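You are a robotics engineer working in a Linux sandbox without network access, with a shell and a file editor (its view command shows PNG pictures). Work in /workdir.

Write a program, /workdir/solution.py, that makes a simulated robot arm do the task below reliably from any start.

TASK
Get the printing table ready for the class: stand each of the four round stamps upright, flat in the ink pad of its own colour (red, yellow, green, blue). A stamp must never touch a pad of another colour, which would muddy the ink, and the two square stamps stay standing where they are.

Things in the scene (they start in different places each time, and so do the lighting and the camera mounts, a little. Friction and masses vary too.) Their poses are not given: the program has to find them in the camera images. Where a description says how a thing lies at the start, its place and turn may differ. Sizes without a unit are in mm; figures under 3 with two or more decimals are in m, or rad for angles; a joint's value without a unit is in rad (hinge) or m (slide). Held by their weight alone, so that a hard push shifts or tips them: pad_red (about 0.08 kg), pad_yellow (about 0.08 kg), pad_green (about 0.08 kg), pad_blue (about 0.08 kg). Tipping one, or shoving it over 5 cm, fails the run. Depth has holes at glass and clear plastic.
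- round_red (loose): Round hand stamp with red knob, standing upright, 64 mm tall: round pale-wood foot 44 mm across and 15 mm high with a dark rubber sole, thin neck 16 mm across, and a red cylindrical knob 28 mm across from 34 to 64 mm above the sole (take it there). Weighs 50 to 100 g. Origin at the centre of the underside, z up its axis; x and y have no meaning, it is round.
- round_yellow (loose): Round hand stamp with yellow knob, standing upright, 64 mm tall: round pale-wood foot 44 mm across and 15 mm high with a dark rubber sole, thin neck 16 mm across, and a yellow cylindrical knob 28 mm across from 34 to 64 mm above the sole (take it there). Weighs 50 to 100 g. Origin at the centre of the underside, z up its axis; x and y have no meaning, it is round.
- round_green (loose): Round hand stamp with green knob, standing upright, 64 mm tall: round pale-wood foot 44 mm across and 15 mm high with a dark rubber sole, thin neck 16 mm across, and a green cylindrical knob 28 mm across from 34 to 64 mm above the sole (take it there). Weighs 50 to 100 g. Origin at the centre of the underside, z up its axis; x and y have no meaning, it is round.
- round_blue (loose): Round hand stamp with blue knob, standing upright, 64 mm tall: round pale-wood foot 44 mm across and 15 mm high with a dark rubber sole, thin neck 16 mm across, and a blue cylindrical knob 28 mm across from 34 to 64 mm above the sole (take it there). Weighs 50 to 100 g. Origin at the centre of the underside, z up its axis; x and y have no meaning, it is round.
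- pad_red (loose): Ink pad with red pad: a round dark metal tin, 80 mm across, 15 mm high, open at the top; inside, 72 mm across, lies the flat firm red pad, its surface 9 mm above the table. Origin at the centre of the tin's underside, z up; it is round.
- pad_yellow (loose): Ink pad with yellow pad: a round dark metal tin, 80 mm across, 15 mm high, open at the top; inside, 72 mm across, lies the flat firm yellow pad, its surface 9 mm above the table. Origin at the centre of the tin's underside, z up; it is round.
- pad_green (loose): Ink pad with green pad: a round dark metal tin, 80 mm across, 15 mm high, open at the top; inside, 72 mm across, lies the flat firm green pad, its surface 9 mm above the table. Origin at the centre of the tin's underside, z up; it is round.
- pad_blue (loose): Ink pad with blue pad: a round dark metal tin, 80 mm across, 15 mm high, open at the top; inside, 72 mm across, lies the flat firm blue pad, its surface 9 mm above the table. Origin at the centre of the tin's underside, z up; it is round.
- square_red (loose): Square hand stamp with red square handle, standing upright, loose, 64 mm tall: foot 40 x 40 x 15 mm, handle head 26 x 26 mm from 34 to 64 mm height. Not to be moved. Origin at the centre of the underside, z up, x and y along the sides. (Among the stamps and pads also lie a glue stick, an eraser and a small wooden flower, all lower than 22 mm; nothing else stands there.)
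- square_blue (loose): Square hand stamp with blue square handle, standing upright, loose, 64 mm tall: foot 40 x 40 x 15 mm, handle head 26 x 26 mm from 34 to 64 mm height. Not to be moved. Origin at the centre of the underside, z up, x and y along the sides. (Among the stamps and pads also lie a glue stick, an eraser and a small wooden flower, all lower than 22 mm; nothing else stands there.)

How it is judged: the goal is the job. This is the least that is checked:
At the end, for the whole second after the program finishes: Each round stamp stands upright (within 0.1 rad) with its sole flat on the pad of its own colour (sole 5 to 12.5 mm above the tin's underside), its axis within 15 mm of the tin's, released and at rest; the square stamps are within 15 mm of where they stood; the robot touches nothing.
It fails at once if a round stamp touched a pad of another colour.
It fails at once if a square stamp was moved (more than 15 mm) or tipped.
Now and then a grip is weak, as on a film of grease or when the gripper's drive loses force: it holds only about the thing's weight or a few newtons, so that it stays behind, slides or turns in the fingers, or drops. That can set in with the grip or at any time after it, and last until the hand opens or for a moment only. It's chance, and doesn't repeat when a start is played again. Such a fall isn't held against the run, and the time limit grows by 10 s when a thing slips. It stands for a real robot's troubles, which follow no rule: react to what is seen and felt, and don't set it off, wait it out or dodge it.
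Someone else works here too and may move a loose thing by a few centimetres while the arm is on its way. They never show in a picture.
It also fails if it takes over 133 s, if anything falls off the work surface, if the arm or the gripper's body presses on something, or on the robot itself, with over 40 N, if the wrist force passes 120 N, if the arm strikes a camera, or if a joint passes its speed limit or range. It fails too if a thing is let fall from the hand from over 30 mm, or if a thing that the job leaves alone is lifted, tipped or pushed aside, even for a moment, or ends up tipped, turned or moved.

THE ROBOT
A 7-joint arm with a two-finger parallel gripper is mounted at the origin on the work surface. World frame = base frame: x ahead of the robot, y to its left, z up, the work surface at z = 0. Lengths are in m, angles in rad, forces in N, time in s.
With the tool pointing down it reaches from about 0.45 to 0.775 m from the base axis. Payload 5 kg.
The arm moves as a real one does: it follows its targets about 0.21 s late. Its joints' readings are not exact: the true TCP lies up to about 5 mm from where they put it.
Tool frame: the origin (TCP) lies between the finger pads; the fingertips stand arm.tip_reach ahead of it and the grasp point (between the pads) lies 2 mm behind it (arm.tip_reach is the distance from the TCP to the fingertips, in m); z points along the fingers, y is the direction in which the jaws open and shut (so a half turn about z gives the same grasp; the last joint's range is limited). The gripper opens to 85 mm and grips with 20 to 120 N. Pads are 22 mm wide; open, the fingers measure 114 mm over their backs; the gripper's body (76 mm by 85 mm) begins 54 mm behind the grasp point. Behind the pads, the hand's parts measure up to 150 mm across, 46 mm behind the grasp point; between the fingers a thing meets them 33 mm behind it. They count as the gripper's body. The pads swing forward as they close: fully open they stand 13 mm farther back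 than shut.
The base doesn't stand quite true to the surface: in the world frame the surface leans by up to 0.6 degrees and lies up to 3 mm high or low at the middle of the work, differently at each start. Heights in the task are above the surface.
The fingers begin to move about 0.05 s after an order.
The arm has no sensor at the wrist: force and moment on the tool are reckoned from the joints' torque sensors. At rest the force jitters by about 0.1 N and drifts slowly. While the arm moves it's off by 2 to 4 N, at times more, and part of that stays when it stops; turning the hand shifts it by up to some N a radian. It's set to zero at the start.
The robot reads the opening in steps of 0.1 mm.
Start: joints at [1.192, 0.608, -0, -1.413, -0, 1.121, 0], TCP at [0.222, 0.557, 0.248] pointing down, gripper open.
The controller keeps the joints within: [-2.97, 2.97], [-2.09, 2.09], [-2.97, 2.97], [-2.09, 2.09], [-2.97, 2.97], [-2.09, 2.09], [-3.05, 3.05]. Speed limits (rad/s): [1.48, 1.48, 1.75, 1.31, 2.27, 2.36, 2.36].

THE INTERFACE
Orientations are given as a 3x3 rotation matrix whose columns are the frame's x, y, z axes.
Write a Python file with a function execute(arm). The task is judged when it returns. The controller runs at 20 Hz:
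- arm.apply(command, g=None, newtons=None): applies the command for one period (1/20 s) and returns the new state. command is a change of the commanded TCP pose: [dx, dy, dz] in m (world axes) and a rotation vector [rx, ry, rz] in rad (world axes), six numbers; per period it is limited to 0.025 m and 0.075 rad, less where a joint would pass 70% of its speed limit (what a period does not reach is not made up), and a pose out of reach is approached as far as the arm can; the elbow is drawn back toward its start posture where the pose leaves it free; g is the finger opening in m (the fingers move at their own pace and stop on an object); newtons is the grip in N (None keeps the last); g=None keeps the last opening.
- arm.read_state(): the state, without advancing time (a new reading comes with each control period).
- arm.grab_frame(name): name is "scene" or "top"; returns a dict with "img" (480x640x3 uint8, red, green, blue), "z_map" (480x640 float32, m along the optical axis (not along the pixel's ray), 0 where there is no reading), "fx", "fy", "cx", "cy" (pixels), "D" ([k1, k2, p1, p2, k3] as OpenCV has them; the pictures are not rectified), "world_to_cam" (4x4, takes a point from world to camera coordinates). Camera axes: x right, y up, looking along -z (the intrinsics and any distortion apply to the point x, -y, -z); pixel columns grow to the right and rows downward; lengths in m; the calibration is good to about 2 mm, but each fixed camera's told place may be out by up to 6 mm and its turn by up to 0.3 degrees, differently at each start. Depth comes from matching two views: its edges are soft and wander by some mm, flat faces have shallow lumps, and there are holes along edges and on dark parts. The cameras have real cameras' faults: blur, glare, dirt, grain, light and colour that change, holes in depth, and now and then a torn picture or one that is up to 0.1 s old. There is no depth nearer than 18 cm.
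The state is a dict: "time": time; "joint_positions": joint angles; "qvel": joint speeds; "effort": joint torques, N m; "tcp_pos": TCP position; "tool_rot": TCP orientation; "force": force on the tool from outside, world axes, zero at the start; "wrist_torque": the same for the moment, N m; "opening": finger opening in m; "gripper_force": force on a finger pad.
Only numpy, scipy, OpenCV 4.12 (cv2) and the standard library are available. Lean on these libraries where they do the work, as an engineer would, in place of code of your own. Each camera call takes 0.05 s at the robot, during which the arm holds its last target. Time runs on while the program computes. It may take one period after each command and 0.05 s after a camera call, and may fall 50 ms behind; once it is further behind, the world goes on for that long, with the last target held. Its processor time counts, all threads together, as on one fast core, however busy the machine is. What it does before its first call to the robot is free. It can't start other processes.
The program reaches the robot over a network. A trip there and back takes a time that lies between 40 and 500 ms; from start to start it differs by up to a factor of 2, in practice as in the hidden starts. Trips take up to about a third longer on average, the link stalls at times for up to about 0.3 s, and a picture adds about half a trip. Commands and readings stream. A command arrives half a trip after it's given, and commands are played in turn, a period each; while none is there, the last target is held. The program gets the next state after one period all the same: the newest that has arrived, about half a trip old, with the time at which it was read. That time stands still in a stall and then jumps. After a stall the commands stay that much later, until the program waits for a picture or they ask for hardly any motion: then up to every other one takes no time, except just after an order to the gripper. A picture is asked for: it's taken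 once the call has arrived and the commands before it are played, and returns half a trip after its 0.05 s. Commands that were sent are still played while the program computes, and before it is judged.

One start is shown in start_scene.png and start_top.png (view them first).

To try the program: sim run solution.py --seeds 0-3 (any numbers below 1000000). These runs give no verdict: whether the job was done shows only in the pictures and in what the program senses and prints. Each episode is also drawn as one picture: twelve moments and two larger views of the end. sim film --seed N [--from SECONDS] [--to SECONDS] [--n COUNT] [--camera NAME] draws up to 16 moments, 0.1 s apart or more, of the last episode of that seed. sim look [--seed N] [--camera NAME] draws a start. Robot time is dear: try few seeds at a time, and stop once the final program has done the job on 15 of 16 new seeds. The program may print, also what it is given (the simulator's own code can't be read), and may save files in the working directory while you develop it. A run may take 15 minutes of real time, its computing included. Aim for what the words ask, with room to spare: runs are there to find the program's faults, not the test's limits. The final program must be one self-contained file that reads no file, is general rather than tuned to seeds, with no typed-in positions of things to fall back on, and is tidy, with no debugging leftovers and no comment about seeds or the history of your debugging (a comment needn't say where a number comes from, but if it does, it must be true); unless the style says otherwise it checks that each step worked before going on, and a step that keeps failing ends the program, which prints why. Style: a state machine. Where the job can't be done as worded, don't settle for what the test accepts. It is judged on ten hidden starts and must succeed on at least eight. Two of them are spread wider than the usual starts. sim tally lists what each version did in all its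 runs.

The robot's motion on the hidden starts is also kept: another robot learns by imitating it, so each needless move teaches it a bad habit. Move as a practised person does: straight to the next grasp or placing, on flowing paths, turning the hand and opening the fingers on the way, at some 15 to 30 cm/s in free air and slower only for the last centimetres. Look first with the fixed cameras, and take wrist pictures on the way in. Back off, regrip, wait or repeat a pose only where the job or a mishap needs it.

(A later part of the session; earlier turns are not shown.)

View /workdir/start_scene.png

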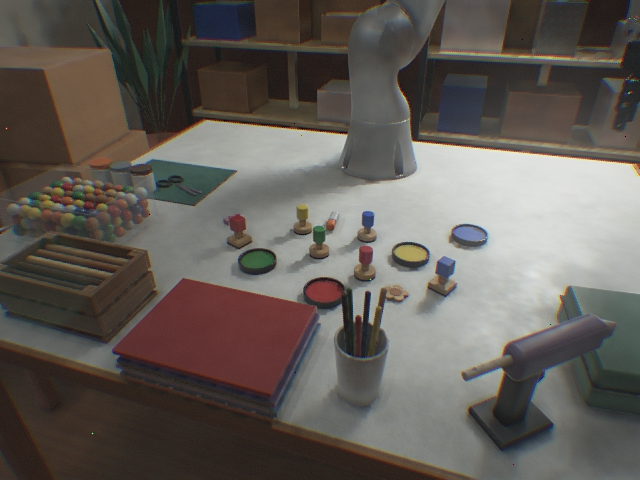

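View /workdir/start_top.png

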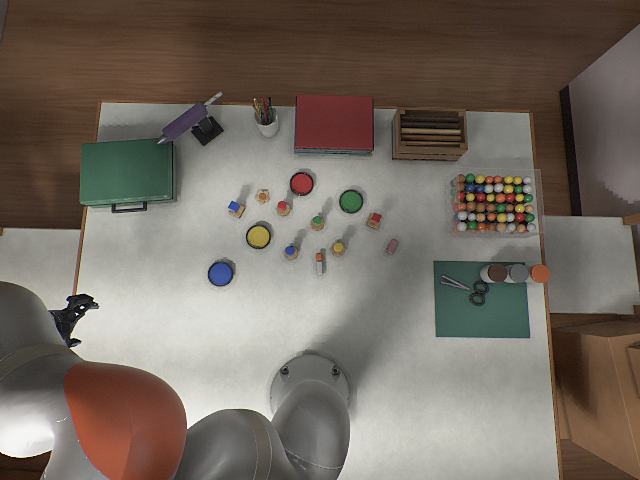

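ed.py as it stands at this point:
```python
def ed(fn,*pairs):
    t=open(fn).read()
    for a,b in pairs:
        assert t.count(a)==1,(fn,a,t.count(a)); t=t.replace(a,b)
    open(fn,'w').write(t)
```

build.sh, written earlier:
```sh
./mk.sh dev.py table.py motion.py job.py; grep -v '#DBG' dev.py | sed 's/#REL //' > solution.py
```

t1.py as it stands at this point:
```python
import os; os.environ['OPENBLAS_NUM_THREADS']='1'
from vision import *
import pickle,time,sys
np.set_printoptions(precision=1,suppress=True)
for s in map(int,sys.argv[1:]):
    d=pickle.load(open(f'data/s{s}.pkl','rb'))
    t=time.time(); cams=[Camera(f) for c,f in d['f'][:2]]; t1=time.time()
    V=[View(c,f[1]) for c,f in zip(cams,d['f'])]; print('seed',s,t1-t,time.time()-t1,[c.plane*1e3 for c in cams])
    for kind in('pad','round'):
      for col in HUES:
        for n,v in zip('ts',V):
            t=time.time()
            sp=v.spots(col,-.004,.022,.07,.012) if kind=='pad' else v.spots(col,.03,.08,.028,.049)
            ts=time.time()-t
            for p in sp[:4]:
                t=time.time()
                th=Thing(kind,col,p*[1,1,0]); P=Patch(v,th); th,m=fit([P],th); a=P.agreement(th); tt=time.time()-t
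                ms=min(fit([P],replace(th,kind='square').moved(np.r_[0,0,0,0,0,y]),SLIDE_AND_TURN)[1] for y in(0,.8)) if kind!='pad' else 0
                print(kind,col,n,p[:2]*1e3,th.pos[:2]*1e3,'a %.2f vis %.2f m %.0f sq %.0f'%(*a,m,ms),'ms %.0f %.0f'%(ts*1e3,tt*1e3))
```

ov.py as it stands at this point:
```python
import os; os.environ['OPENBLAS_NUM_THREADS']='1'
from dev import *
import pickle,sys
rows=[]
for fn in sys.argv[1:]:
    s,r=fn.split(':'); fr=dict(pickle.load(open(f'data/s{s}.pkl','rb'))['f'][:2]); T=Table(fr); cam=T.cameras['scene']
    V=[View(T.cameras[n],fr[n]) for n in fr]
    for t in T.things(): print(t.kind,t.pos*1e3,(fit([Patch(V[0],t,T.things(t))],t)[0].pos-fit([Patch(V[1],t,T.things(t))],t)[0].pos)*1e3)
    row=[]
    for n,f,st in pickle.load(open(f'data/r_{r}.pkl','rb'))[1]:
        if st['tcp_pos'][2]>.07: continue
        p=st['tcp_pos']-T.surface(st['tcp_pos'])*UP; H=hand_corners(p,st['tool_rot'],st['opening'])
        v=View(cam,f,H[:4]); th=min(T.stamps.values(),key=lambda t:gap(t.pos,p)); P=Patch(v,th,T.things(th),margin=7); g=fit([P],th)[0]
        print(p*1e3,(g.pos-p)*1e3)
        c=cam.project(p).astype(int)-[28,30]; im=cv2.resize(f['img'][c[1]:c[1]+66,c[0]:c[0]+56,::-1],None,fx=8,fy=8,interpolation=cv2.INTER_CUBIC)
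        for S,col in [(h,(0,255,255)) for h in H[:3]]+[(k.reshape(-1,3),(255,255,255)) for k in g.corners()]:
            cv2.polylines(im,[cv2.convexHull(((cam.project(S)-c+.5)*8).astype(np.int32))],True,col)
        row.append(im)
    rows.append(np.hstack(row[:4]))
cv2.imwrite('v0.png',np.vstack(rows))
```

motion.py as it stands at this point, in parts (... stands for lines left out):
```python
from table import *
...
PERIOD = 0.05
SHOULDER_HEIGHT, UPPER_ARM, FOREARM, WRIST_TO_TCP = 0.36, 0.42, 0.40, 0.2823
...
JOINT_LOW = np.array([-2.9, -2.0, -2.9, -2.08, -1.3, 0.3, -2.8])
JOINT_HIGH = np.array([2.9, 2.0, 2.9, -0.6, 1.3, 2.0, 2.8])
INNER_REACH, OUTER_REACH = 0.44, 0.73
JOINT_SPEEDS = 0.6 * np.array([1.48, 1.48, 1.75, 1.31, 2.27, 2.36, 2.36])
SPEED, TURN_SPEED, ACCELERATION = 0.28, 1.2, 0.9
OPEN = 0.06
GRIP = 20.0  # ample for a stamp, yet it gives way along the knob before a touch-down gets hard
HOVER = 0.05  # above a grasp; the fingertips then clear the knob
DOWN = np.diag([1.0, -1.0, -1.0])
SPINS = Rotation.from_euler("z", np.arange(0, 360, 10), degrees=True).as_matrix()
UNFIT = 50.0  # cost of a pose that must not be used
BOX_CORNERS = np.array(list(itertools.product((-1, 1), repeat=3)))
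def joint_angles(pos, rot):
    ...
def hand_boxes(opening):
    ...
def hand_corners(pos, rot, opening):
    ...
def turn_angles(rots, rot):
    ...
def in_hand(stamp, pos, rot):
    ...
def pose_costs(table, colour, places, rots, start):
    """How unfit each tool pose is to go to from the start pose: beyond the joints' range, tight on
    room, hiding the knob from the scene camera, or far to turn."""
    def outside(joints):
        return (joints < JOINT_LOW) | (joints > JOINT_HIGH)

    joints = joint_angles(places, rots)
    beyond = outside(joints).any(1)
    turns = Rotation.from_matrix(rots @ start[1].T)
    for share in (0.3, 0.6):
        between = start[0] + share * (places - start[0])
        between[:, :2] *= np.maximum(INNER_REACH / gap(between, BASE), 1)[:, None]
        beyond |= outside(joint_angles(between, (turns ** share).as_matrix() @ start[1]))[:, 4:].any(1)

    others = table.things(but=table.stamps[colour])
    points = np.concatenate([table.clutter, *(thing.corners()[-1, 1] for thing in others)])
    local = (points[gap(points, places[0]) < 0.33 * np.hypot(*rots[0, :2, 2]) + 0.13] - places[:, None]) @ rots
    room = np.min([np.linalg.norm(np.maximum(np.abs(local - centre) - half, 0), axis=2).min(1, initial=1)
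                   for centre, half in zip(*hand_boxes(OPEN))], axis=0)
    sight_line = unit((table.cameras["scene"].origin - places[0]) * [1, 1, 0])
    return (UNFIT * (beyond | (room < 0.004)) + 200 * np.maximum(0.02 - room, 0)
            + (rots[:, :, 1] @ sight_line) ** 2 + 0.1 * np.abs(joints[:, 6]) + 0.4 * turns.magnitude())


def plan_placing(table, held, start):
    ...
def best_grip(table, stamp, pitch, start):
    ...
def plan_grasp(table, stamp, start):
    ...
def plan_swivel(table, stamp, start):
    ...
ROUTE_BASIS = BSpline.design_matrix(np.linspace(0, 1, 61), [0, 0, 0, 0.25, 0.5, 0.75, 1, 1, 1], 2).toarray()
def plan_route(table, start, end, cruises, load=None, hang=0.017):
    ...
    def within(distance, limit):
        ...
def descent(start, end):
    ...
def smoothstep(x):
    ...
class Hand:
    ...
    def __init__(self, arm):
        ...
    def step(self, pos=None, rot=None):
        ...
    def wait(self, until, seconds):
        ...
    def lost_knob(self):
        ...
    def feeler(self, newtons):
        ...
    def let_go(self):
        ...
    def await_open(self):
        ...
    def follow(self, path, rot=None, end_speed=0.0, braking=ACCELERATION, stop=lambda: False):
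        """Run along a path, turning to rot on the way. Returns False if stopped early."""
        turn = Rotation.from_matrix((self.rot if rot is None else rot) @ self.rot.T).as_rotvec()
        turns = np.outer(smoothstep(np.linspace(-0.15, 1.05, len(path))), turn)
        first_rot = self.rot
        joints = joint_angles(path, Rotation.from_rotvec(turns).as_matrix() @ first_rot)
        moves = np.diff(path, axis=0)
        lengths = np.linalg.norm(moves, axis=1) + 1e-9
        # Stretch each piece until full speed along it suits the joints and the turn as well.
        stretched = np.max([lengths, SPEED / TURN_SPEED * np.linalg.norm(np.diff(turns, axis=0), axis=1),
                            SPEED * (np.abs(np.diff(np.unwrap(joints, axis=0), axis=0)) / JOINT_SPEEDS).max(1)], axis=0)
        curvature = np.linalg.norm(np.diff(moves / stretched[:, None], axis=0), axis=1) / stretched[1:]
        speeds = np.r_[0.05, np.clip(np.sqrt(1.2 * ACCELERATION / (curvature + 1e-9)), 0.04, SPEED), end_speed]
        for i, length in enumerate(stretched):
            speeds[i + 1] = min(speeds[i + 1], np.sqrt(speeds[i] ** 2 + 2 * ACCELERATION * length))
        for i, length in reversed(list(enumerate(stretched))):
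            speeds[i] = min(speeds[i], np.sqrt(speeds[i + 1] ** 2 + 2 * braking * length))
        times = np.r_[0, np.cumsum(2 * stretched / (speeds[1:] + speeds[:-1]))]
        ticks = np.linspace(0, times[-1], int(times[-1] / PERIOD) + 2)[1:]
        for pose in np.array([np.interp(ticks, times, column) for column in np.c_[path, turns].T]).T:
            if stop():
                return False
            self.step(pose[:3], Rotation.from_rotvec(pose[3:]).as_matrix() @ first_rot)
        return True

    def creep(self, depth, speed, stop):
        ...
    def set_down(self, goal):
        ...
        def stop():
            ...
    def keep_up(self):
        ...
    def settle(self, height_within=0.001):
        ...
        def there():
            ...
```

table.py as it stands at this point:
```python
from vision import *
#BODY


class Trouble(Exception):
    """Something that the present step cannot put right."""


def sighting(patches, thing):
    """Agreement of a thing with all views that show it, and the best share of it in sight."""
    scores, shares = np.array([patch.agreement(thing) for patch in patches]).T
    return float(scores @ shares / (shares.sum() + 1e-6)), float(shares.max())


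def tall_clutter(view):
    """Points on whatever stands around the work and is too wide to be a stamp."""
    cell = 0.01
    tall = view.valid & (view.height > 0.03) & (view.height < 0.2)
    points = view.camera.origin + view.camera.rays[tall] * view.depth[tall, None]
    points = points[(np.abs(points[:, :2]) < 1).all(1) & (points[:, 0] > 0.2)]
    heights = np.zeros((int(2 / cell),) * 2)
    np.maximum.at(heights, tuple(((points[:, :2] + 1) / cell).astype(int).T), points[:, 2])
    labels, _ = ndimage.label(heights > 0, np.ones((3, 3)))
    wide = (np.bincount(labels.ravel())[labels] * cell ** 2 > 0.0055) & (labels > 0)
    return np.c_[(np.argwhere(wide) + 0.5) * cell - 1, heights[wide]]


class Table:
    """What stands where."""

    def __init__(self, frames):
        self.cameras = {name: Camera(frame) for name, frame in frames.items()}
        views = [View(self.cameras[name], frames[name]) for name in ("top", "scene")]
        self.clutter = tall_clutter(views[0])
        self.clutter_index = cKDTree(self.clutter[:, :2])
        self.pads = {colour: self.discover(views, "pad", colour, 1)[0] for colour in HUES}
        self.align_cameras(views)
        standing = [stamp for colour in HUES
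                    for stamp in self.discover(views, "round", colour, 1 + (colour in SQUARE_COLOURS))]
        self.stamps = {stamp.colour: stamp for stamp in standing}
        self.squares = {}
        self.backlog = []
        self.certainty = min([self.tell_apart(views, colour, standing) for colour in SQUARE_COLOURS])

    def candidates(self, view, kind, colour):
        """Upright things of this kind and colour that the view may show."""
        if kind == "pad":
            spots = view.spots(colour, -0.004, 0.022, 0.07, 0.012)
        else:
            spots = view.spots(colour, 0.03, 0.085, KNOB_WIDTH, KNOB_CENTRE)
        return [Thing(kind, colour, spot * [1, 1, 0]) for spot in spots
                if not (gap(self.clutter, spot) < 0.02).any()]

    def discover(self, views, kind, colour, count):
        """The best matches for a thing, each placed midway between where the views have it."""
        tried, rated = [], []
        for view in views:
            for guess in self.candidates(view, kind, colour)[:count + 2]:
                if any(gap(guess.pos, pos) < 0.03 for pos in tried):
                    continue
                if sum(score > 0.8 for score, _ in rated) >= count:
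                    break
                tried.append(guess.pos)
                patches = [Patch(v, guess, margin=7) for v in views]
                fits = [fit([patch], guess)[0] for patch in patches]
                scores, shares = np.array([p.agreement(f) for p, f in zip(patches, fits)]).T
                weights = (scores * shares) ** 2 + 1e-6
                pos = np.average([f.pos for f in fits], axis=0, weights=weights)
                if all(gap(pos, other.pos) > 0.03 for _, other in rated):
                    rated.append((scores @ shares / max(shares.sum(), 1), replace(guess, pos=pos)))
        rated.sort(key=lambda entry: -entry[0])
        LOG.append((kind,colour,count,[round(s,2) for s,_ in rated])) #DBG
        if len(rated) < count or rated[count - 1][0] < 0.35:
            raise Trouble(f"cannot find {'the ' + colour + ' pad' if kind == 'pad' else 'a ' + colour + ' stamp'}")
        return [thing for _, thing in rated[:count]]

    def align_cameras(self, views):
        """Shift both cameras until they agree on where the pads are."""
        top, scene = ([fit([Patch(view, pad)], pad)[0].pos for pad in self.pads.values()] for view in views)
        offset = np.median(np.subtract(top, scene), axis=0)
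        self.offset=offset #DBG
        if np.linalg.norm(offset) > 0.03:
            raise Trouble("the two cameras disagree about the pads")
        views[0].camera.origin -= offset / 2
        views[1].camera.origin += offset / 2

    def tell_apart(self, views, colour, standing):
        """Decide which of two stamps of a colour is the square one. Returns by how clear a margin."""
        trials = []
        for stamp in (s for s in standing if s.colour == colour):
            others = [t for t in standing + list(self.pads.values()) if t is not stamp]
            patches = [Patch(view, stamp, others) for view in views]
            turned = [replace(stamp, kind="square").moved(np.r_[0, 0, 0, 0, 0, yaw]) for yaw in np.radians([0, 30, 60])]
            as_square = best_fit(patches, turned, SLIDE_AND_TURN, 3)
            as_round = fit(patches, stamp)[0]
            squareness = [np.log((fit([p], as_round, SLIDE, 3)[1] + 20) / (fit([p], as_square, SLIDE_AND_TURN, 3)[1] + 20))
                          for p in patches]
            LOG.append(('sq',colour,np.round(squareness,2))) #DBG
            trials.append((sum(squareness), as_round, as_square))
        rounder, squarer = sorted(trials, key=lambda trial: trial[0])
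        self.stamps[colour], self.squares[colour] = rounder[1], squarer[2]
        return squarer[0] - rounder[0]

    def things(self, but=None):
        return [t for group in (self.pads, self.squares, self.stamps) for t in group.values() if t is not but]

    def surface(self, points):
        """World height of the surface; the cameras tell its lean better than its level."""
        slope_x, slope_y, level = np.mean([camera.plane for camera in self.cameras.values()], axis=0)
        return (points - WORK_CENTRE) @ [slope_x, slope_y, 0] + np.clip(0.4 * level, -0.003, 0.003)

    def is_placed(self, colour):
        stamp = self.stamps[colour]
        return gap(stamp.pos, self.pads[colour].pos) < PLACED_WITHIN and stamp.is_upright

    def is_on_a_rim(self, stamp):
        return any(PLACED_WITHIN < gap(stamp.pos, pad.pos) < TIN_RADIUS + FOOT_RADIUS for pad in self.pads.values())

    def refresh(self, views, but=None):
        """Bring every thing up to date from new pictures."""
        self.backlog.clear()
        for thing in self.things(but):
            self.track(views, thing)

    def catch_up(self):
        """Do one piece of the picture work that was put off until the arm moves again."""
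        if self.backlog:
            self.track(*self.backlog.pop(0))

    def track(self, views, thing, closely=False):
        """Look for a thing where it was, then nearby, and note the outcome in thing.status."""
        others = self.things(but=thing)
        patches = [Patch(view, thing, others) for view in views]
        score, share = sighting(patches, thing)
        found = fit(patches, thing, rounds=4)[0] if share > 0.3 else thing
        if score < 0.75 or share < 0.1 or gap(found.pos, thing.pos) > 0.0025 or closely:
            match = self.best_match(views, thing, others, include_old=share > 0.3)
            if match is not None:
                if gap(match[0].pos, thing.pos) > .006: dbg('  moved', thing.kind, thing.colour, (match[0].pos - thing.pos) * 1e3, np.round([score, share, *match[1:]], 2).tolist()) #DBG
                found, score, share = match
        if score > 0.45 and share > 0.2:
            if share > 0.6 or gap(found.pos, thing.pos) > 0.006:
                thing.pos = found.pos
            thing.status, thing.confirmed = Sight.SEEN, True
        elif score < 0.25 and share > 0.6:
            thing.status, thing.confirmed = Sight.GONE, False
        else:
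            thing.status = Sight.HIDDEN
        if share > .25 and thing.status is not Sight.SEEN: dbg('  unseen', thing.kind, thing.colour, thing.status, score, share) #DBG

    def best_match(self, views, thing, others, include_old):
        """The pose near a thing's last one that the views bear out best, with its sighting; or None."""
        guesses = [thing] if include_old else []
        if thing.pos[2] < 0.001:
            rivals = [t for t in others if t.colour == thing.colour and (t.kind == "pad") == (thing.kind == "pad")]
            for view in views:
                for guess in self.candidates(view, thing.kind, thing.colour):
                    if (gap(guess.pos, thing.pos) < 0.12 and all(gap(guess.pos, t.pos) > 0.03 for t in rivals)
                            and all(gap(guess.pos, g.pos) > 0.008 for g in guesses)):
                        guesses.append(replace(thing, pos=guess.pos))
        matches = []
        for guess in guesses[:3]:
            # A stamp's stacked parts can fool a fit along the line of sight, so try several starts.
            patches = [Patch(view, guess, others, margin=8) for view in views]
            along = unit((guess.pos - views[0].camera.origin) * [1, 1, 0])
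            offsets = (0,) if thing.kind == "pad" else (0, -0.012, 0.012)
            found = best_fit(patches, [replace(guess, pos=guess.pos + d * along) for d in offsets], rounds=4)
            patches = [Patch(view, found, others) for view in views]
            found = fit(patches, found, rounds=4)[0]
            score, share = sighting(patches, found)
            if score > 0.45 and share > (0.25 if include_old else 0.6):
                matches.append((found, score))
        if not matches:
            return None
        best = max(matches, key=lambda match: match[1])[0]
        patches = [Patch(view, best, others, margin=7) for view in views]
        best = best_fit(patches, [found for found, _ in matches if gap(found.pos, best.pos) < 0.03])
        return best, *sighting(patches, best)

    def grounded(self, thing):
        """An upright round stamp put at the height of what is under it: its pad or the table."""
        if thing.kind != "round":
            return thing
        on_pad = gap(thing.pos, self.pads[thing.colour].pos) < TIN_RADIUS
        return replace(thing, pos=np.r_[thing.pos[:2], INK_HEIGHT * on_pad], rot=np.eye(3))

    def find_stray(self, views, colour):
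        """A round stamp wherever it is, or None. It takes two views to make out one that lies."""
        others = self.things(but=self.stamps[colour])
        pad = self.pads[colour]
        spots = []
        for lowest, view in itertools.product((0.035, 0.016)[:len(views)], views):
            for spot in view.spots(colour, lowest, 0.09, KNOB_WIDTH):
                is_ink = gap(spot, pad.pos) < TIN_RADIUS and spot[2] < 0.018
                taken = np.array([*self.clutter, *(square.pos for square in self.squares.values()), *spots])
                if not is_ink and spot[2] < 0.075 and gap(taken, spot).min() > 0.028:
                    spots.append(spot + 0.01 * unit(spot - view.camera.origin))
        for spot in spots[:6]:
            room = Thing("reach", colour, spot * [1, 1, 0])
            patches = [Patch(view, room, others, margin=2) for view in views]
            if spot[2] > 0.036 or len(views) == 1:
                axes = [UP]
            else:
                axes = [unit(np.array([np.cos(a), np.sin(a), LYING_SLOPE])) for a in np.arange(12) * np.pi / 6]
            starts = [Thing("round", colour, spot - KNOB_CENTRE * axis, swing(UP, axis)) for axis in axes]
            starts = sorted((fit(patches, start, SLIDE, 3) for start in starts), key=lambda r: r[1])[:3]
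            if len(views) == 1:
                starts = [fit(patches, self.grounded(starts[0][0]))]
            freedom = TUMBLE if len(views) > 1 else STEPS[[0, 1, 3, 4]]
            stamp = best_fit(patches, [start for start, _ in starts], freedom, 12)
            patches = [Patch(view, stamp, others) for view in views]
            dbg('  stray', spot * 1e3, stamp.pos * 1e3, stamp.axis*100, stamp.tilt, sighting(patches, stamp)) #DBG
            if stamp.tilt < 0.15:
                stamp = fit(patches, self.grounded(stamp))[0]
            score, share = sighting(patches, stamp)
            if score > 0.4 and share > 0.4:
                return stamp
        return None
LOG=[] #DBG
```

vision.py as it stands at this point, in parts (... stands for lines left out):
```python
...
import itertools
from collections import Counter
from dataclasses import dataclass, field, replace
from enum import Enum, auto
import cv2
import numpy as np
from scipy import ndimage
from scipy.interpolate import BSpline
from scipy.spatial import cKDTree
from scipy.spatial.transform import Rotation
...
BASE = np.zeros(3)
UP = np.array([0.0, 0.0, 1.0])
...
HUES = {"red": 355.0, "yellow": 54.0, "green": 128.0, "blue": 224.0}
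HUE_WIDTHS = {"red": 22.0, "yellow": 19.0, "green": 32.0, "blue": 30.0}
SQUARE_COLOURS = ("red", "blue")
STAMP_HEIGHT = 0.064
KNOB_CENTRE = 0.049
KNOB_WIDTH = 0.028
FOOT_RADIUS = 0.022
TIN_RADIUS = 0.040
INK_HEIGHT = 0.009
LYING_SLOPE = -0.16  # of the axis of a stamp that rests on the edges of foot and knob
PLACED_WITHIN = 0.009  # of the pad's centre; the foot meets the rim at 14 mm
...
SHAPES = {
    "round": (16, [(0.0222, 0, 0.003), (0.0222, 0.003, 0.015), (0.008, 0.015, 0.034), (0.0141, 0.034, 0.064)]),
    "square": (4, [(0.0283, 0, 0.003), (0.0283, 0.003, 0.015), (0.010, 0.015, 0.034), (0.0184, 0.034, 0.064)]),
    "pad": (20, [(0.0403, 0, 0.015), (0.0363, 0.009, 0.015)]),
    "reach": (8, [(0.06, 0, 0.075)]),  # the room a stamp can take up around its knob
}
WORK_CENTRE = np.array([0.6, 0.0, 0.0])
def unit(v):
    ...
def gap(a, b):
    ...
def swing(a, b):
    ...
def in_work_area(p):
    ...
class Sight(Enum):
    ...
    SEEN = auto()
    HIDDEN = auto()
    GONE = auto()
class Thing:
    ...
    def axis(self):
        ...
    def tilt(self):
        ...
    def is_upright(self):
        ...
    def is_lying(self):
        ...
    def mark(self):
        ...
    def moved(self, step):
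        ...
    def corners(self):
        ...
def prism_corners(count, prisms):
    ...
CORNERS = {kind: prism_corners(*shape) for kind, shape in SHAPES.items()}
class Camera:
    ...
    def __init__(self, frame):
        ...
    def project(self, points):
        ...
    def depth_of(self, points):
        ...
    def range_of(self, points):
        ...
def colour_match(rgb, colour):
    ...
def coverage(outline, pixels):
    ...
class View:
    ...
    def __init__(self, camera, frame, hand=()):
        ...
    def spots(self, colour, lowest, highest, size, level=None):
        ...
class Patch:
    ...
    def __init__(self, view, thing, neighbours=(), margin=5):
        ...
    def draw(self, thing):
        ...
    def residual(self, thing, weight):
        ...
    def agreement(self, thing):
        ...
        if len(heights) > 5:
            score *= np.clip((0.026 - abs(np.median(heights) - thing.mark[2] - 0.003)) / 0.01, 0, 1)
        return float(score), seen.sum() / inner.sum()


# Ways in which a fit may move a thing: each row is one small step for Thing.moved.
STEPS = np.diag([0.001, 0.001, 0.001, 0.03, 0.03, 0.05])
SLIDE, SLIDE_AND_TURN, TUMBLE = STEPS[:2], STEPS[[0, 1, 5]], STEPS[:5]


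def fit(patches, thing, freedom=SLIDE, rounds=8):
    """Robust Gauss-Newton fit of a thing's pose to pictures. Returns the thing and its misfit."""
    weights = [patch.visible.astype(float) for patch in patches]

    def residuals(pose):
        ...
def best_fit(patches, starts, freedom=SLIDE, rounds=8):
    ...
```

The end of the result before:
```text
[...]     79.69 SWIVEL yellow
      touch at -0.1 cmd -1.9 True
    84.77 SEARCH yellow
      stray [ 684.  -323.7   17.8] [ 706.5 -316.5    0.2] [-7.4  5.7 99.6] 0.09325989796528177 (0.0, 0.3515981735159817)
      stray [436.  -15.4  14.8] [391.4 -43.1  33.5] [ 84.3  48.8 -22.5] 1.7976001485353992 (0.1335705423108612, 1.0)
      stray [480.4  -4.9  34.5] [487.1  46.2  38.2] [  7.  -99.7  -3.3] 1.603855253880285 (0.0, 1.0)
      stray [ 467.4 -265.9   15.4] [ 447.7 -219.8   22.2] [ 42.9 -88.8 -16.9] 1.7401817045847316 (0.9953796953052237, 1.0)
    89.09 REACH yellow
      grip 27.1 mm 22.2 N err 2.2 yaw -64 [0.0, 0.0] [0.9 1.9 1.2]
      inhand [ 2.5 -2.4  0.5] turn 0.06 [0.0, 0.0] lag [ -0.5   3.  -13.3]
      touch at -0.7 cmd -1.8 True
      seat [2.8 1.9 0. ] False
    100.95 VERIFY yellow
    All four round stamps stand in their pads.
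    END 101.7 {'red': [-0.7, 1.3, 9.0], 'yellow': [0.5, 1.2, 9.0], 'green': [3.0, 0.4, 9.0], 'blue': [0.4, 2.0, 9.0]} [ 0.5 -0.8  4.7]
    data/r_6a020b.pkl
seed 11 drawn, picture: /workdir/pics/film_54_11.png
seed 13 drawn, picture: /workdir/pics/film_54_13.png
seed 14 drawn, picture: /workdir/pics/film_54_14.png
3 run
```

```bash
cd /workdir; python3 - <<'E'
import os; os.environ['OPENBLAS_NUM_THREADS']='1'
from dev import *
import pickle
np.set_printoptions(precision=2,suppress=True,linewidth=200)
for fn,a,b in (('861f14',15.5,32),('6a020b',52,60)):
  T,F=pickle.load(open(f'data/r_{fn}.pkl','rb')); print(fn)
  for p,s in T[::10]:
    if a<s['time']<b: print('%.1f'%s['time'],(p*1e3).round(),(s['tcp_pos']*1e3).round(),s['joint_positions'],joint_angles(s['tcp_pos'][None],s['tool_rot'][None])[0][3:],'%.2f'%(np.abs(s['qvel'])/JOINT_SPEEDS*.6).max())
for fn in open('runs.txt').read().split()+['14:6a020b','12:ea3d94']:
    s,r=fn.split(':'); T=Table(dict(pickle.load(open(f'data/s{s}.pkl','rb'))['f'][:2])); F=[x for x in pickle.load(open(f'data/r_{r}.pkl','rb'))[1] if x[0]=='scene']
    n,f,st=F[-1] if int(s)<10 else [x for x in F if x[2]['time']>{'14':29,'12':36}[s]][0]
    v=View(T.cameras['scene'],f,hand_corners(st['tcp_pos'],st['tool_rot'],st['opening'])[:4]); out=[]
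    for c in HUES:
        th=Thing('round',c,T.pads[c].pos+.009*UP); P=[Patch(v,th,T.things(T.stamps[c]),7)]; a,m=fit(P,th); b,m2=fit(P,a,STEPS[[0,1,3,4]])
        if sighting(P,a)[0]>.4: out.append('%s %.1f/%.1f t%.2f r%.2f'%(c,gap(a.pos,th.pos)*1e3,gap(b.pos,th.pos)*1e3,b.tilt,m2/m))
    print(s,out)
E
```

```text
861f14
16.3 [208. 482. 244.] [193. 487. 250.] [ 1.07  0.45  0.17 -1.67 -0.08  1.03  0.07] [-1.67 -0.    1.03  0.  ] 0.00
16.8 [325. 440. 198.] [239. 472. 231.] [ 1.02  0.5   0.13 -1.64 -0.11  1.03 -0.05] [-1.64 -0.04  1.03 -0.11] 0.25
17.3 [450. 396. 166.] [360. 429. 189.] [ 0.96  0.69  0.06 -1.48 -0.3   1.14 -0.4 ] [-1.48 -0.27  1.14 -0.43] 0.30
17.8 [576. 351. 135.] [486. 383. 157.] [ 0.93  0.86 -0.05 -1.34 -0.53  1.16 -0.75] [-1.34 -0.57  1.17 -0.73] 0.28
18.3 [631. 331.  99.] [600. 342. 125.] [ 0.93  1.02 -0.19 -1.28 -0.79  1.02 -1.02] [-1.28 -0.96  1.09 -0.95] 0.22
18.7 [631. 331.  90.] [630. 331. 100.] [ 0.94  1.09 -0.25 -1.26 -0.84  0.94 -1.07] [-1.26 -1.07  1.05 -0.97] 0.05
19.2 [631. 331.  35.] [631. 331.  80.] [ 0.96  1.14 -0.29 -1.24 -0.81  0.91 -1.06] [-1.24 -1.09  1.04 -0.95] 0.16
19.7 [631. 331.  31.] [631. 331.  37.] [ 0.97  1.22 -0.32 -1.21 -0.78  0.87 -1.03] [-1.21 -1.11  1.02 -0.9 ] 0.05
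20.2 [631. 331.  28.] [631. 331.  30.] [ 0.99  1.24 -0.35 -1.21 -0.75  0.86 -1.04] [-1.21 -1.11  1.02 -0.9 ] 0.03
20.8 [631. 331.  25.] [631. 331.  27.] [ 1.    1.25 -0.37 -1.2  -0.73  0.85 -1.05] [-1.2  -1.12  1.01 -0.89] 0.02
21.3 [631. 331.  25.] [631. 331.  25.] [ 1.01  1.26 -0.39 -1.2  -0.71  0.84 -1.06] [-1.2  -1.12  1.01 -0.89] 0.02
22.4 [630. 329.  65.] [631. 331.  26.] [ 1.02  1.26 -0.41 -1.2  -0.68  0.83 -1.07] [-1.2  -1.12  1.01 -0.89] 0.03
22.9 [585. 269. 148.] [623. 321. 104.] [ 1.04  1.1  -0.43 -1.31 -0.68  0.85 -1.14] [-1.31 -1.09  1.04 -0.96] 0.37
23.4 [532. 153. 148.] [574. 244. 147.] [ 0.91  0.81 -0.33 -1.6  -0.64  0.76 -1.47] [-1.6  -0.92  0.88 -1.3 ] 0.25
23.7 [490.  28. 148.] [546. 183. 147.] [ 0.72  0.69 -0.22 -1.72 -0.57  0.73 -1.79] [-1.72 -0.74  0.79 -1.66] 0.48
24.4 [ 444. -104.  148.] [492.  31. 148.] [ 0.26  0.58 -0.04 -1.81 -0.37  0.84 -2.55] [-1.81 -0.4   0.85 -2.53] 0.51
24.8 [ 405. -199.  123.] [451. -83. 146.] [-0.1   0.66  0.14 -1.72 -0.42  1.12 -3.  ] [-1.72 -0.34  1.1  -3.07] 0.65
25.8 [ 402. -207.   85.] [ 417. -162.   87.] [-0.58  1.07  0.72 -1.57 -0.92  1.57 -3.04] [-1.57 -0.44  1.29  2.9 ] 0.03
26.3 [ 402. -207.   85.] [ 416. -163.   85.] [-0.59  1.07  0.72 -1.57 -0.93  1.57 -3.04] [-1.57 -0.44  1.29  2.9 ] 0.00
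26.8 [ 402. -207.   85.] [ 416. -163.   85.] [-0.59  1.07  0.72 -1.57 -0.93  1.57 -3.04] [-1.57 -0.44  1.29  2.9 ] 0.00
27.3 [ 405. -196.   85.] [ 416. -163.   85.] [-0.59  1.07  0.72 -1.57 -0.93  1.57 -3.04] [-1.57 -0.44  1.28  2.9 ] 0.05
27.8 [ 402. -207.   85.] [ 403. -201.   84.] [-0.79  1.3   1.03 -1.53 -1.21  1.87 -3.05] [-1.53 -0.5   1.35  2.79] 0.59
28.3 [ 402. -206.   65.] [ 402. -206.   84.] [-0.84  1.47  1.21 -1.5  -1.37  2.09 -3.05] [-1.5  -0.52  1.4   2.75] 0.04
28.8 [ 402. -206.   57.] [ 402. -206.   61.] [-0.84  1.5   1.2  -1.48 -1.4   2.07 -3.05] [-1.48 -0.52  1.38  2.76] 0.03
29.5 [ 407. -207.   97.] [ 402. -206.   59.] [-0.84  1.51  1.19 -1.48 -1.4   2.06 -3.05] [-1.48 -0.52  1.37  2.76] 0.02
30.0 [ 507. -220.  122.] [ 419. -197.  111.] [-0.83  1.43  1.26 -1.48 -1.34  2.09 -3.05] [-1.48 -0.49  1.42  2.73] 0.27
30.5 [ 621. -235.  115.] [ 488. -161.  113.] [-0.95  1.55  1.6  -1.59 -1.55  1.94 -3.05] [-1.59 -0.29  1.05  2.59] 0.38
31.3 [ 629. -236.  100.] [ 547. -130.   93.] [-1.03  1.52  1.56 -1.67 -1.57  1.54 -3.05] [-1.67 -0.03  0.69  2.39] 0.01
31.8 [ 629. -236.  100.] [ 548. -130.   93.] [-1.03  1.52  1.56 -1.67 -1.57  1.54 -3.05] [-1.67 -0.03  0.69  2.39] 0.00
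6a020b
52.0 [592.  92.  37.] [592.  92.  73.] [-0.27  1.08  0.13 -1.35  0.76  1.17  0.78] [-1.35  0.87  1.23  0.72] 0.16
52.5 [592.  92.  32.] [591.  92.  35.] [-0.3   1.15  0.18 -1.33  0.72  1.12  0.76] [-1.33  0.88  1.2   0.68] 0.05
53.0 [592.  92.  29.] [591.  92.  31.] [-0.32  1.17  0.22 -1.32  0.68  1.11  0.78] [-1.32  0.88  1.2   0.68] 0.04
53.5 [592.  92.  26.] [591.  92.  28.] [-0.34  1.18  0.25 -1.32  0.65  1.09  0.79] [-1.32  0.88  1.19  0.68] 0.03
54.0 [592.  92.  26.] [591.  92.  26.] [-0.36  1.18  0.27 -1.32  0.63  1.08  0.81] [-1.32  0.88  1.19  0.68] 0.03
54.9 [590.  95.  78.] [591.  92.  30.] [-0.37  1.18  0.3  -1.32  0.6   1.08  0.82] [-1.32  0.88  1.2   0.68] 0.08
55.4 [546. 166. 148.] [586. 102. 107.] [-0.38  1.03  0.32 -1.4   0.6   1.11  0.89] [-1.4   0.87  1.24  0.75] 0.25
55.9 [500. 242. 148.] [539. 178. 145.] [-0.18  0.76  0.31 -1.65  0.5   0.85  0.99] [-1.65  0.74  0.95  0.82] 0.56
56.4 [473. 285. 147.] [498. 242. 144.] [ 0.31  0.58  0.09 -1.81  0.16  0.59  1.32] [-1.81  0.25  0.6   1.25] 0.68
56.9 [428. 359. 145.] [472. 285. 144.] [ 0.8   0.58 -0.2  -1.83 -0.18  0.56  1.7 ] [-1.83 -0.38  0.58  1.86] 0.70
57.8 [406. 395.  84.] [418. 375.  89.] [ 1.42  0.94 -0.47 -1.68 -0.56  0.75  2.2 ] [-1.68 -0.99  0.95  2.47] 0.09
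58.2 [406. 395.  84.] [417. 376.  83.] [ 1.42  0.96 -0.47 -1.68 -0.56  0.75  2.21] [-1.68 -1.    0.95  2.49] 0.00
58.8 [406. 395.  84.] [417. 376.  83.] [ 1.42  0.96 -0.47 -1.68 -0.57  0.75  2.21] [-1.68 -1.    0.95  2.49] 0.00
59.3 [415. 379.  83.] [417. 376.  83.] [ 1.42  0.95 -0.47 -1.68 -0.57  0.75  2.21] [-1.68 -1.    0.95  2.49] 0.00
59.8 [406. 395.  84.] [408. 391.  83.] [ 1.46  0.99 -0.47 -1.64 -0.58  0.81  2.23] [-1.64 -1.    1.01  2.49] 0.13
0 ['red 1.0/1.5 t0.02 r1.00', 'yellow 2.7/3.5 t0.04 r0.98', 'green 1.2/1.5 t0.03 r1.00', 'blue 1.1/1.9 t0.05 r0.98']
1 ['red 4.2/5.7 t0.10 r0.96', 'yellow 2.6/1.4 t0.07 r0.96', 'green 4.6/4.5 t0.13 r0.98', 'blue 3.6/4.6 t0.04 r1.00']
2 ['red 6.7/11.3 t0.14 r0.98', 'yellow 2.4/6.6 t0.09 r0.97', 'green 4.2/4.5 t0.02 r1.01', 'blue 3.1/2.7 t0.04 r1.00']
3 ['red 1.8/2.4 t0.02 r1.00', 'green 3.1/3.1 t0.00 r1.13', 'blue 2.0/1.9 t0.03 r0.99']
4 ['red 2.7/3.0 t0.03 r1.00', 'yellow 5.7/6.0 t0.04 r1.00', 'green 2.2/2.7 t0.02 r0.99', 'blue 2.9/3.8 t0.03 r1.00']
5 ['red 3.8/4.8 t0.06 r0.99', 'yellow 2.5/1.5 t0.10 r0.98', 'green 2.6/1.7 t0.05 r0.99', 'blue 1.3/2.2 t0.04 r0.99']
6 ['red 3.6/4.7 t0.04 r1.00', 'yellow 1.3/2.1 t0.02 r0.99', 'green 3.1/2.4 t0.03 r1.01', 'blue 2.6/1.7 t0.04 r1.01']
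7 ['red 2.2/1.1 t0.05 r0.99', 'yellow 4.5/5.7 t0.04 r0.99', 'green 0.4/1.5 t0.03 r1.00', 'blue 2.9/3.2 t0.02 r1.00']
14 ['green 3.5/4.0 t0.01 r1.00', 'blue 7.9/19.6 t0.25 r0.72']
12 ['red 13.0/24.0 t0.21 r0.83', 'blue 5.7/6.6 t0.02 r1.02']
```

```bash
cd /workdir; python3 - <<'E'
from ed import ed
ed('motion.py',('''    def outside(joints):
        return (joints < JOINT_LOW) | (joints > JOINT_HIGH)

    joints = joint_angles(places, rots)
    beyond = outside(joints).any(1)
    turns = Rotation.from_matrix(rots @ start[1].T)
    for share in (0.3, 0.6):
        between = start[0] + share * (places - start[0])
        between[:, :2] *= np.maximum(INNER_REACH / gap(between, BASE), 1)[:, None]
        beyond |= outside(joint_angles(between, (turns ** share).as_matrix() @ start[1]))[:, 4:].any(1)
''','''    turns = Rotation.from_matrix(rots @ start[1].T)
    way = []
    for share in (0, 0.25, 0.5, 0.75):
        between = start[0] + share * (places - start[0])
        between[:, :2] *= np.maximum(INNER_REACH / gap(between, BASE), 1)[:, None]
        way.append(joint_angles(between, (turns ** share).as_matrix() @ start[1]))
    way = np.unwrap([*way, joint_angles(places, rots)], axis=0)
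    outside = (way < JOINT_LOW) | (way > JOINT_HIGH)
    beyond = outside[-1].any(1) | outside[1:, :, 4:].any((0, 2))
'''),("np.abs(joints[:, 6])","np.abs(way[-1, :, 6])"),
('''        joints = joint_angles(path, Rotation.from_rotvec(turns).as_matrix() @ first_rot)
''','''        rots = Rotation.from_rotvec(turns).as_matrix() @ first_rot
        joint_moves = np.abs(np.diff(np.unwrap(joint_angles(path, rots), axis=0), axis=0))
        if rots[:, 2, 2].max() > -0.9:
            joint_moves *= 1.8  # with a slanted tool the elbow swings too, which the model leaves out
'''),("(np.abs(np.diff(np.unwrap(joints, axis=0), axis=0)) / JOINT_SPEEDS)","(joint_moves / JOINT_SPEEDS)"))
ed('table.py',
('''        if score > 0.45 and share > 0.2:
''','''        if score > 0.45 and share > 0.6 and found.pos[2] > 0.001 and self.leans_on_rim(patches, found):
            thing.status, thing.confirmed = Sight.GONE, False
        elif score > 0.45 and share > 0.2:
'''),
('''    def best_match(''','''    def leans_on_rim(self, patches, stamp):
        """Whether a stamp taken to stand flat in its pad fits the views far better with its foot on the rim."""
        if not stamp.is_upright:
            return False
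        leaning, misfit = fit(patches, stamp, SLIDE_AND_LEAN)
        return (leaning.tilt > 0.15 and gap(leaning.pos, self.pads[stamp.colour].pos) > 0.014
                and misfit < 0.92 * fit(patches, stamp)[1])

    def best_match('''),
("else STEPS[[0, 1, 3, 4]]","else SLIDE_AND_LEAN"),
('''                taken = np.array([*self.clutter, *(square.pos for square in self.squares.values()), *spots])
''','''                taken = np.array([*self.clutter, *(t.pos for t in others if t.kind != "pad"), *spots])
'''),
('''        offset = np.median(np.subtract(top, scene), axis=0)
''','''        offsets = np.subtract(top, scene)
        offset = np.median(offsets, axis=0)
'''),
("if np.linalg.norm(offset) > 0.03:","if np.linalg.norm(offset) > 0.028 or (gap(offsets, offset) > 0.005).sum() > 1:"))
ed('vision.py',("SLIDE, SLIDE_AND_TURN, TUMBLE = STEPS[:2], STEPS[[0, 1, 5]], STEPS[:5]","SLIDE, SLIDE_AND_TURN, SLIDE_AND_LEAN, TUMBLE = STEPS[:2], STEPS[[0, 1, 5]], STEPS[[0, 1, 3, 4]], STEPS[:5]"))
import pickle,glob,numpy as np,cv2
out=[];n=0
for fn in glob.glob('data/r_*.pkl'):
    F=[f for c,f,s in pickle.load(open(fn,'rb'))[1] if c=='scene']; G=[cv2.cvtColor(f['img'],cv2.COLOR_RGB2GRAY).astype(np.float32) for f in F]; ref=np.median(G,0)
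    for f,g in zip(F,G):
        n+=1; sh=[int(cv2.matchTemplate(g[r:r+30,:190],ref[r:r+30,30:160],cv2.TM_CCOEFF_NORMED).argmax())-30 for r in range(30,420,30)]
        if max(map(abs,sh))>1: print(fn,sh); out.append(f['img'][...,::-1])
print(n,len(out))
if out: cv2.imwrite('v0.png',np.hstack(out[:3]))
E
bash build.sh; python3 t2.py | grep -v "cert 0.[3-9]. \[\]" | head -12;  cat dev.py harness.py > devh.py; sim run devh.py --seeds 13,15 > o.txt; grep -v "CHOOSE\|LOWER\|PLACE\|GRASP\|CARRY" o.txt
```

```text
data/r_1ff7be.pkl [0, 0, 0, 9, 0, 0, 0, 0, 0, 0, 0, 0, 0]
data/r_1ff7be.pkl [0, 0, -20, 30, 0, 0, 0, 0, 0, 0, 0, 0, 0]
data/r_1448f6.pkl [-13, 0, 0, 0, 0, 0, 0, 0, 0, 0, 0, 0, 0]
data/r_1448f6.pkl [0, -11, -5, 0, 0, 0, 0, 0, 0, 0, 0, 0, 0]
data/r_1448f6.pkl [-30, -30, -30, -30, 0, 0, 0, 0, 0, 0, 0, 0, 0]
data/r_ea3d94.pkl [-12, -18, -7, 0, 0, 0, 0, 0, 0, 0, 0, 0, 0]
data/r_ea3d94.pkl [0, -17, -23, -1, 0, 0, 0, 0, 0, 0, 0, 0, 0]
data/r_6a020b.pkl [0, -8, -12, 0, 0, 0, 0, 0, 0, 0, 0, 0, 0]
data/r_0769bc.pkl [0, 0, 0, -30, 0, 0, 0, 0, 0, 0, 0, 0, 0]
data/r_0769bc.pkl [0, 0, 0, -30, 0, 0, 0, 0, 0, 0, 0, 0, 0]
data/r_0769bc.pkl [0, -30, 30, -2, 0, 0, 0, 0, 0, 0, 0, 0, 0]
data/r_0769bc.pkl [0, 0, 20, -4, 0, 0, 0, 0, 0, 0, 0, 0, 0]
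data/r_887d33.pkl [-15, -10, -11, 0, 0, 0, 0, 0, 0, 0, 0, 0, 0]
data/r_887d33.pkl [-23, -20, -30, -30, -1, 0, 0, 0, 0, 0, 0, 0, 0]
data/r_233e90.pkl [0, -13, -1, 0, 0, 0, 0, 0, 0, 0, 0, 0, 0]
data/r_5334a5.pkl [-14, 0, 0, 0, 0, 0, 0, 0, 0, 0, 0, 0, 0]
242 16
3 0.67s cert 0.28 [] [0.09 0.01] [-0.04 -0.14] [-0.02 -0.21] [0.18 0.06]
16 0.73s cert 0.42 [('round', 'green', array([0.75, 0.34, 0.01]))] [0.06 0.13] [-0.11 -0.19] [0.12 0.12] [-0.11 -0.06]
19 0.67s cert 0.64 [('round', 'green', array([0.69, 0.31, 0.03]))] [0.1  0.28] [-0.07 -0.21] [0.21 0.18] [-0.13 -0.13]
22 0.60s cert 0.49 [('round', 'red', array([0.99, 0.65, 0.05, 0.  ]))] [0.21 0.1 ] [-0.07 -0.12] [0.23 0.16] [-0.15 -0.01]
28 0.58s cert 0.54 [('round', 'yellow', array([0.69, 0.04]))] [0.29 0.12] [-0.09 -0.17] [0.17 0.12] [-0.27  0.03]
30 0.67s cert 0.27 [] [-0.04 -0.03] [0.06 0.14] [-0.12 -0.05] [0.06 0.33]
31 0.61s cert 0.27 [] [0.03 0.11] [-0.05 -0.08] [0.09 0.04] [-0.06 -0.1 ]
[-2.19 -0.61 -0.82 -0.09  0.99 -0.12  0.26 -0.28]
[5.94 4.56 5.85 5.61 4.12 5.97 5.45 3.78]
[11.86 10.74 11.23 11.47  9.64 10.88 11.72  8.77]
[[ 1.    0.06  0.3   0.11  0.32  0.16  0.21  0.03]
 [ 0.06  1.   -0.03  0.37  0.17 -0.    0.07  0.1 ]
seed 13: ran (95.97 s, 4.29 s of it while the program computed)
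  peaks (forces smoothed over 0.04 s; joint_speed as a share of its limit): {'wrist_N': 25.05, 'joint_speed': 0.58}; upsets: ['round_red was moved 32 mm at 2.6 s']
  printed:
    0.00 SURVEY None
      cert 0.52 [8.6 2.5 0. ]
    0.00 REACH red
      moved round red [-18.2 -26.4   0. ] [0.0, 1.0, 0.9, 1.0]
    The red stamp has been moved.
    3.51 REACH red
      grip 27.5 mm 20.4 N err -1.5 yaw 20 [0.96, 0.82] [1.2 2.  9.4]
    The red stamp TOPPLED.
    11.75 SEARCH red
      stray [611.9 340.9  20.7] [645.5 305.7  24.8] [-73.5  65.5 -17.6] 1.7481181243325725 (0.9362752822609947, 1.0)
    18.25 REACH red
      grip 27.6 mm 20.3 N err -0.6 yaw 138 [0.91, 0.42] [-0.6  0.3 -0.7]
      inhand [-11.6  -1.7  -0.2] turn 0.06 [0.3, 0.1] lag [ -1.3  -2.4 -12.6]
      touch at 1.0 cmd -0.5 True
      seat [-6.7 -2.2  0. ] True
    31.77 REACH green
      grip 27.4 mm 20.2 N err 1.6 yaw 40 [0.93, 0.94] [0.9 2.9 7.2]
      inhand [ 4.6 -5.5  6.4] turn 0.11 [0.91, 0.63] lag [-3.5  7.2 -5.8]
    ON RIM
      touch at 0.0 cmd -1.1 True
      seat [ 3.2 -4.   0. ] False
    39.34 REACH blue
      moved round green [ 2.8 12.7  0. ] [0.34, 1.0, 0.58, 1.0]
      unseen round green Sight.GONE 0.5808129462942925 1.0
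      grip 27.4 mm 20.9 N err -0.5 yaw 30 [0.99, 0.64] [2.7 3.7 6.3]
      moved round green [ 2.7 12.6  0. ] [0.35, 1.0, 0.6, 1.0]
      unseen round green Sight.GONE 0.597786603617968 1.0
    The blue stamp TOPPLED.
    47.70 SEARCH blue
      stray [ 465.6 -485.6   44.8] [ 462.2 -488.     0. ] [ -0.7   1.8 100. ] 0.019018436123454732 (0.0674277391284857, 1.0)
      moved round green [ 0.3 13.4  0. ] [0.19, 1.0, 0.55, 1.0]
      unseen round green Sight.GONE 0.5520491671011412 1.0
      stray [ 464.9 -483.2   44.8] [ 463.8 -483.2   -0.5] [ -2.8   1.2 100. ] 0.030207476614667213 (0.0, 1.0)
      stray [643.  300.2  17.2] [622.9 341.8  13.3] [ 48.  -87.7   2.3] 1.5477123502581314 (0.9291561368509171, 1.0)
    54.30 REACH blue
      grip 29.8 mm 18.5 N err -3.7 yaw 119 [0.0, 0.0] [ 2.7 -5.2  0.5]
      moved round green [ 1.6 12.7  0. ] [0.36, 1.0, 0.64, 1.0]
      unseen round green Sight.GONE 0.6351599302163515 1.0
      inhand [ 1.5 -4.4  4.1] turn 0.29 [0.0, 0.0] lag [ -0.3  -2.1 -10.6]
      moved round green [ 1.2 12.7  0. ] [0.34, 1.0, 0.71, 1.0]
      unseen round green Sight.GONE 0.7121826441024511 1.0
      touch at 3.0 cmd 0.1 True
      seat [ 4.1 -2.7  0. ] False
    67.92 REACH yellow
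      moved round green [-1.3 13.3  0. ] [0.34, 0.91, 0.85, 0.46]
      moved round blue [12.8  1.2  0. ] [0.84, 1.0, 0.96, 1.0]
      grip 27.4 mm 21.2 N err 0.2 yaw 30 [0.84, 1.0] [1.8 2.5 5.7]
      inhand [-2.6  4.4  0. ] turn 0.12 [0.92, 0.79] lag [-8.5 -9.  -6.2]
      unseen round green Sight.GONE 0.7571751652186337 1.0
      touch at -2.2 cmd -3.3 True
      seat [-1.9 -0.4  0. ] True
    75.72 REACH green
      unseen round green Sight.GONE 0.7832364356203759 1.0
      unseen round green Sight.GONE 0.7930590924427692 1.0
    77.83 SEARCH green
      stray [ 585.3 -114.7   64.1] [ 584.5 -108.3   10.6] [-11.1 -22.5  96.8] 0.25338709322490577 (0.845880675821137, 1.0)
      stray [ 584.9 -115.2   61.2] [ 589.7 -105.7   14.7] [ -9.7 -21.7  97.1] 0.24059609240319982 (0.7667180042447576, 1.0)
    81.70 REACH blue
      grip 27.4 mm 20.8 N err 1.2 yaw 20 [0.93, 0.93] [1.4 3.8 9.4]
      inhand [-0.1  0.3  3.5] turn 0.08 [0.96, 0.95] lag [-1.8 -0.2 -6.4]
      touch at 0.0 cmd -1.1 True
      seat [-1.6  1.   0. ] True
    87.65 REACH green
      grip 27.4 mm 22.6 N err 0.4 yaw 25 [0.9, 0.94] [1.2 1.4 3. ]
      inhand [-1.1  2.3  3.5] turn 0.06 [0.96, 0.92] lag [-0.2 -1.4 -6.3]
      touch at 1.6 cmd -0.2 True
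      seat [ 0.1 -0.1  0. ] True
    93.46 VERIFY green
    All four round stamps stand in their pads.
    END 94.5 {'red': [-1.1, 1.8, 9.0], 'yellow': [-1.6, 0.6, 9.0], 'green': [0.5, 0.1, 9.0], 'blue': [-0.5, 1.6, 9.0]} [-0.1  0.6  3.8]
    data/r_faa570.pkl
seed 15: ran (89.94 s, 6.1 s of it while the program computed)
  peaks (forces smoothed over 0.04 s; joint_speed as a share of its limit): {'wrist_N': 54.53, 'joint_speed': 0.41}
  printed:
    0.00 SURVEY None
      cert 0.57 [-0.9  1.2  0. ]
    0.00 REACH blue
      grip 27.4 mm 21.5 N err -0.9 yaw 20 [1.0, 0.78] [-2.  -1.9  6.7]
    The blue stamp TOPPLED.
    10.94 SEARCH blue
      stray [ 461.9 -482.2   44.8] [ 461.1 -486.4    0.1] [-2.2  4.2 99.9] 0.04730767204731742 (0.09636613775756907, 1.0)
      stray [542.6 230.2  43.3] [567.2 234.4   2.6] [ 10.2 -30.2  94.8] 0.32473662694451183 (0.0, 0.11382113821138211)
      stray [ 462.8 -484.4   44.8] [ 450.9 -492.9   -7.3] [-2.8  3.6 99.9] 0.045783924785642346 (0.0636531019830155, 1.0)
      stray [610.8 312.1  34.2] [653.8 292.4  31.8] [-86.3  49.7  -9.1] 1.6619878844688776 (0.0, 1.0)
      stray [644.9 266.6  18. ] [621.8 311.6  19.4] [ 48.4 -86.9  -9.7] 1.6679569680465534 (0.9838016180559322, 1.0)
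    17.97 REACH green
      grip 27.4 mm 21.1 N err 2.9 yaw 30 [1.0, 0.91] [-4.1 -0.3 20.3]
      inhand [ 0.8 -4.4  1.9] turn 0.01 [0.93, 0.75] lag [ -1.4   3.5 -10.7]
      touch at 4.7 cmd 0.4 True
      seat [3.2 3.  0. ] True
    27.30 REACH blue
      grip 27.5 mm 20.8 N err 0.4 yaw -61 [0.0, 0.0] [-1.  -3.   1.5]
      inhand [ 0.7 -0.4  3.5] turn 0.01 [0.0, 0.0] lag [-0.1 -0.3 -2. ]
    ON RIM
      touch at -0.7 cmd -1.7 True
      seat [15.5 -8.6  0. ] False
    38.78 REACH yellow
      unseen pad blue Sight.HIDDEN 0.40520067647278574 0.2694736842105263
      moved round blue [12.  -6.6  0. ] [0.56, 1.0, 0.86, 1.0]
      unseen round blue Sight.GONE 0.8561735532159427 1.0
      grip 27.4 mm 21.8 N err -0.9 yaw -150 [1.0, 0.89] [-5.3 -3.6 14.8]
      unseen pad blue Sight.HIDDEN 0.40626521147805134 0.2694736842105263
      moved round blue [12.  -6.6  0. ] [0.55, 1.0, 0.85, 1.0]
      unseen round blue Sight.GONE 0.8482662897380133 1.0
    The yellow stamp TOPPLED.
    49.11 SEARCH yellow
      stray [649.3 342.3  32.2] [647.3 334.2   0.1] [ 6.6  2.2 99.8] 0.06928754056585418 (0.0, 1.0)
      stray [ 679. -407.   44.] [ 637.  -442.5    5.6] [44.5 13.2 88.6] 0.48250535107238873 (0.0, 1.0)
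      stray [556.8 464.   33.8] [596.5 455.6   3.6] [-20.   31.7  92.7] 0.38423952781178383 (0.0, 0.34545454545454546)
      moved round blue [12.6 -6.2  0. ] [0.27, 1.0, 0.63, 1.0]
      stray [648.9 341.3  29.3] [670.2 301.   30.5] [-49.8  82.3 -27.3] 1.8473753784447915 (0.06759100008044218, 1.0)
      stray [ 678.3 -405.1   44. ] [ 670.2 -399.7   12.9] [ 20.4 -20.7  95.7] 0.29484235224648075 (0.0, 1.0)
      stray [651.8 304.1  16.6] [636.2 346.7  11.8] [ 38.7 -91.8   8.9] 1.48207275234652 (0.9026469843416384, 1.0)
    54.32 REACH yellow
      grip 30.5 mm 18.3 N err -3.0 yaw 113 [0.0, 0.0] [-1.4  0.3  4.9]
      unseen round blue Sight.GONE 0.8199245001093944 0.9449152542372882
      inhand [ 2.3 -2.5  3.3] turn 0.01 [0.0, 0.0] lag [ -3.3  -3.7 -13.9]
      unseen round blue Sight.GONE 0.8655546592713906 1.0
      touch at 5.7 cmd 0.6 True
      seat [ 0.9 -1.2  0. ] False
    66.73 REACH red
      unseen round blue Sight.GONE 0.8548484836830105 1.0
      grip 27.4 mm 21.2 N err -0.4 yaw 10 [1.0, 0.63] [ 0.4 -2.1  9.2]
      unseen round blue Sight.GONE 0.8545767463792169 1.0
      inhand [ 0.5 -3.1  4.5] turn 0.02 [0.93, 0.87] lag [ -2.3   5.6 -15.1]
      unseen round blue Sight.GONE 0.861401829008785 1.0
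      touch at -1.9 cmd -3.2 True
      seat [3.  1.7 0. ] True
    75.03 REACH blue
      unseen round blue Sight.GONE 0.861978980206994 1.0
      unseen round blue Sight.GONE 0.8601959686461945 1.0
    76.93 SEARCH blue
      stray [606.2  77.1  63.6] [612.3  73.2  10.8] [-26.7   4.7  96.2] 0.2750413278165511 (0.8975645864823496, 1.0)
      stray [607.5  79.2  67.3] [617.6  74.3  15.3] [-24.1   6.2  96.8] 0.2520077119457578 (0.8258175595128663, 1.0)
    80.84 REACH blue
      grip 27.4 mm 22.5 N err 0.0 yaw 26 [0.81, 0.81] [-0.5 -0.   6.1]
      inhand [ 0.6 -1.9  2.5] turn 0.06 [1.0, 0.93] lag [-0.9  0.5 -6.1]
      touch at 1.1 cmd -0.3 True
      seat [-0.9 -0.2  0. ] True
    87.58 VERIFY blue
    All four round stamps stand in their pads.
    END 88.3 {'red': [4.8, 1.0, 9.0], 'yellow': [4.2, 4.3, 9.0], 'green': [4.0, 3.0, 9.0], 'blue': [-0.1, -0.0, 9.0]} [0.8 0.1 4.8]
    data/r_8b2def.pkl
seed 13 drawn, picture: /workdir/pics/film_56_13.png
seed 15 drawn, picture: /workdir/pics/film_56_15.png
2 run
```

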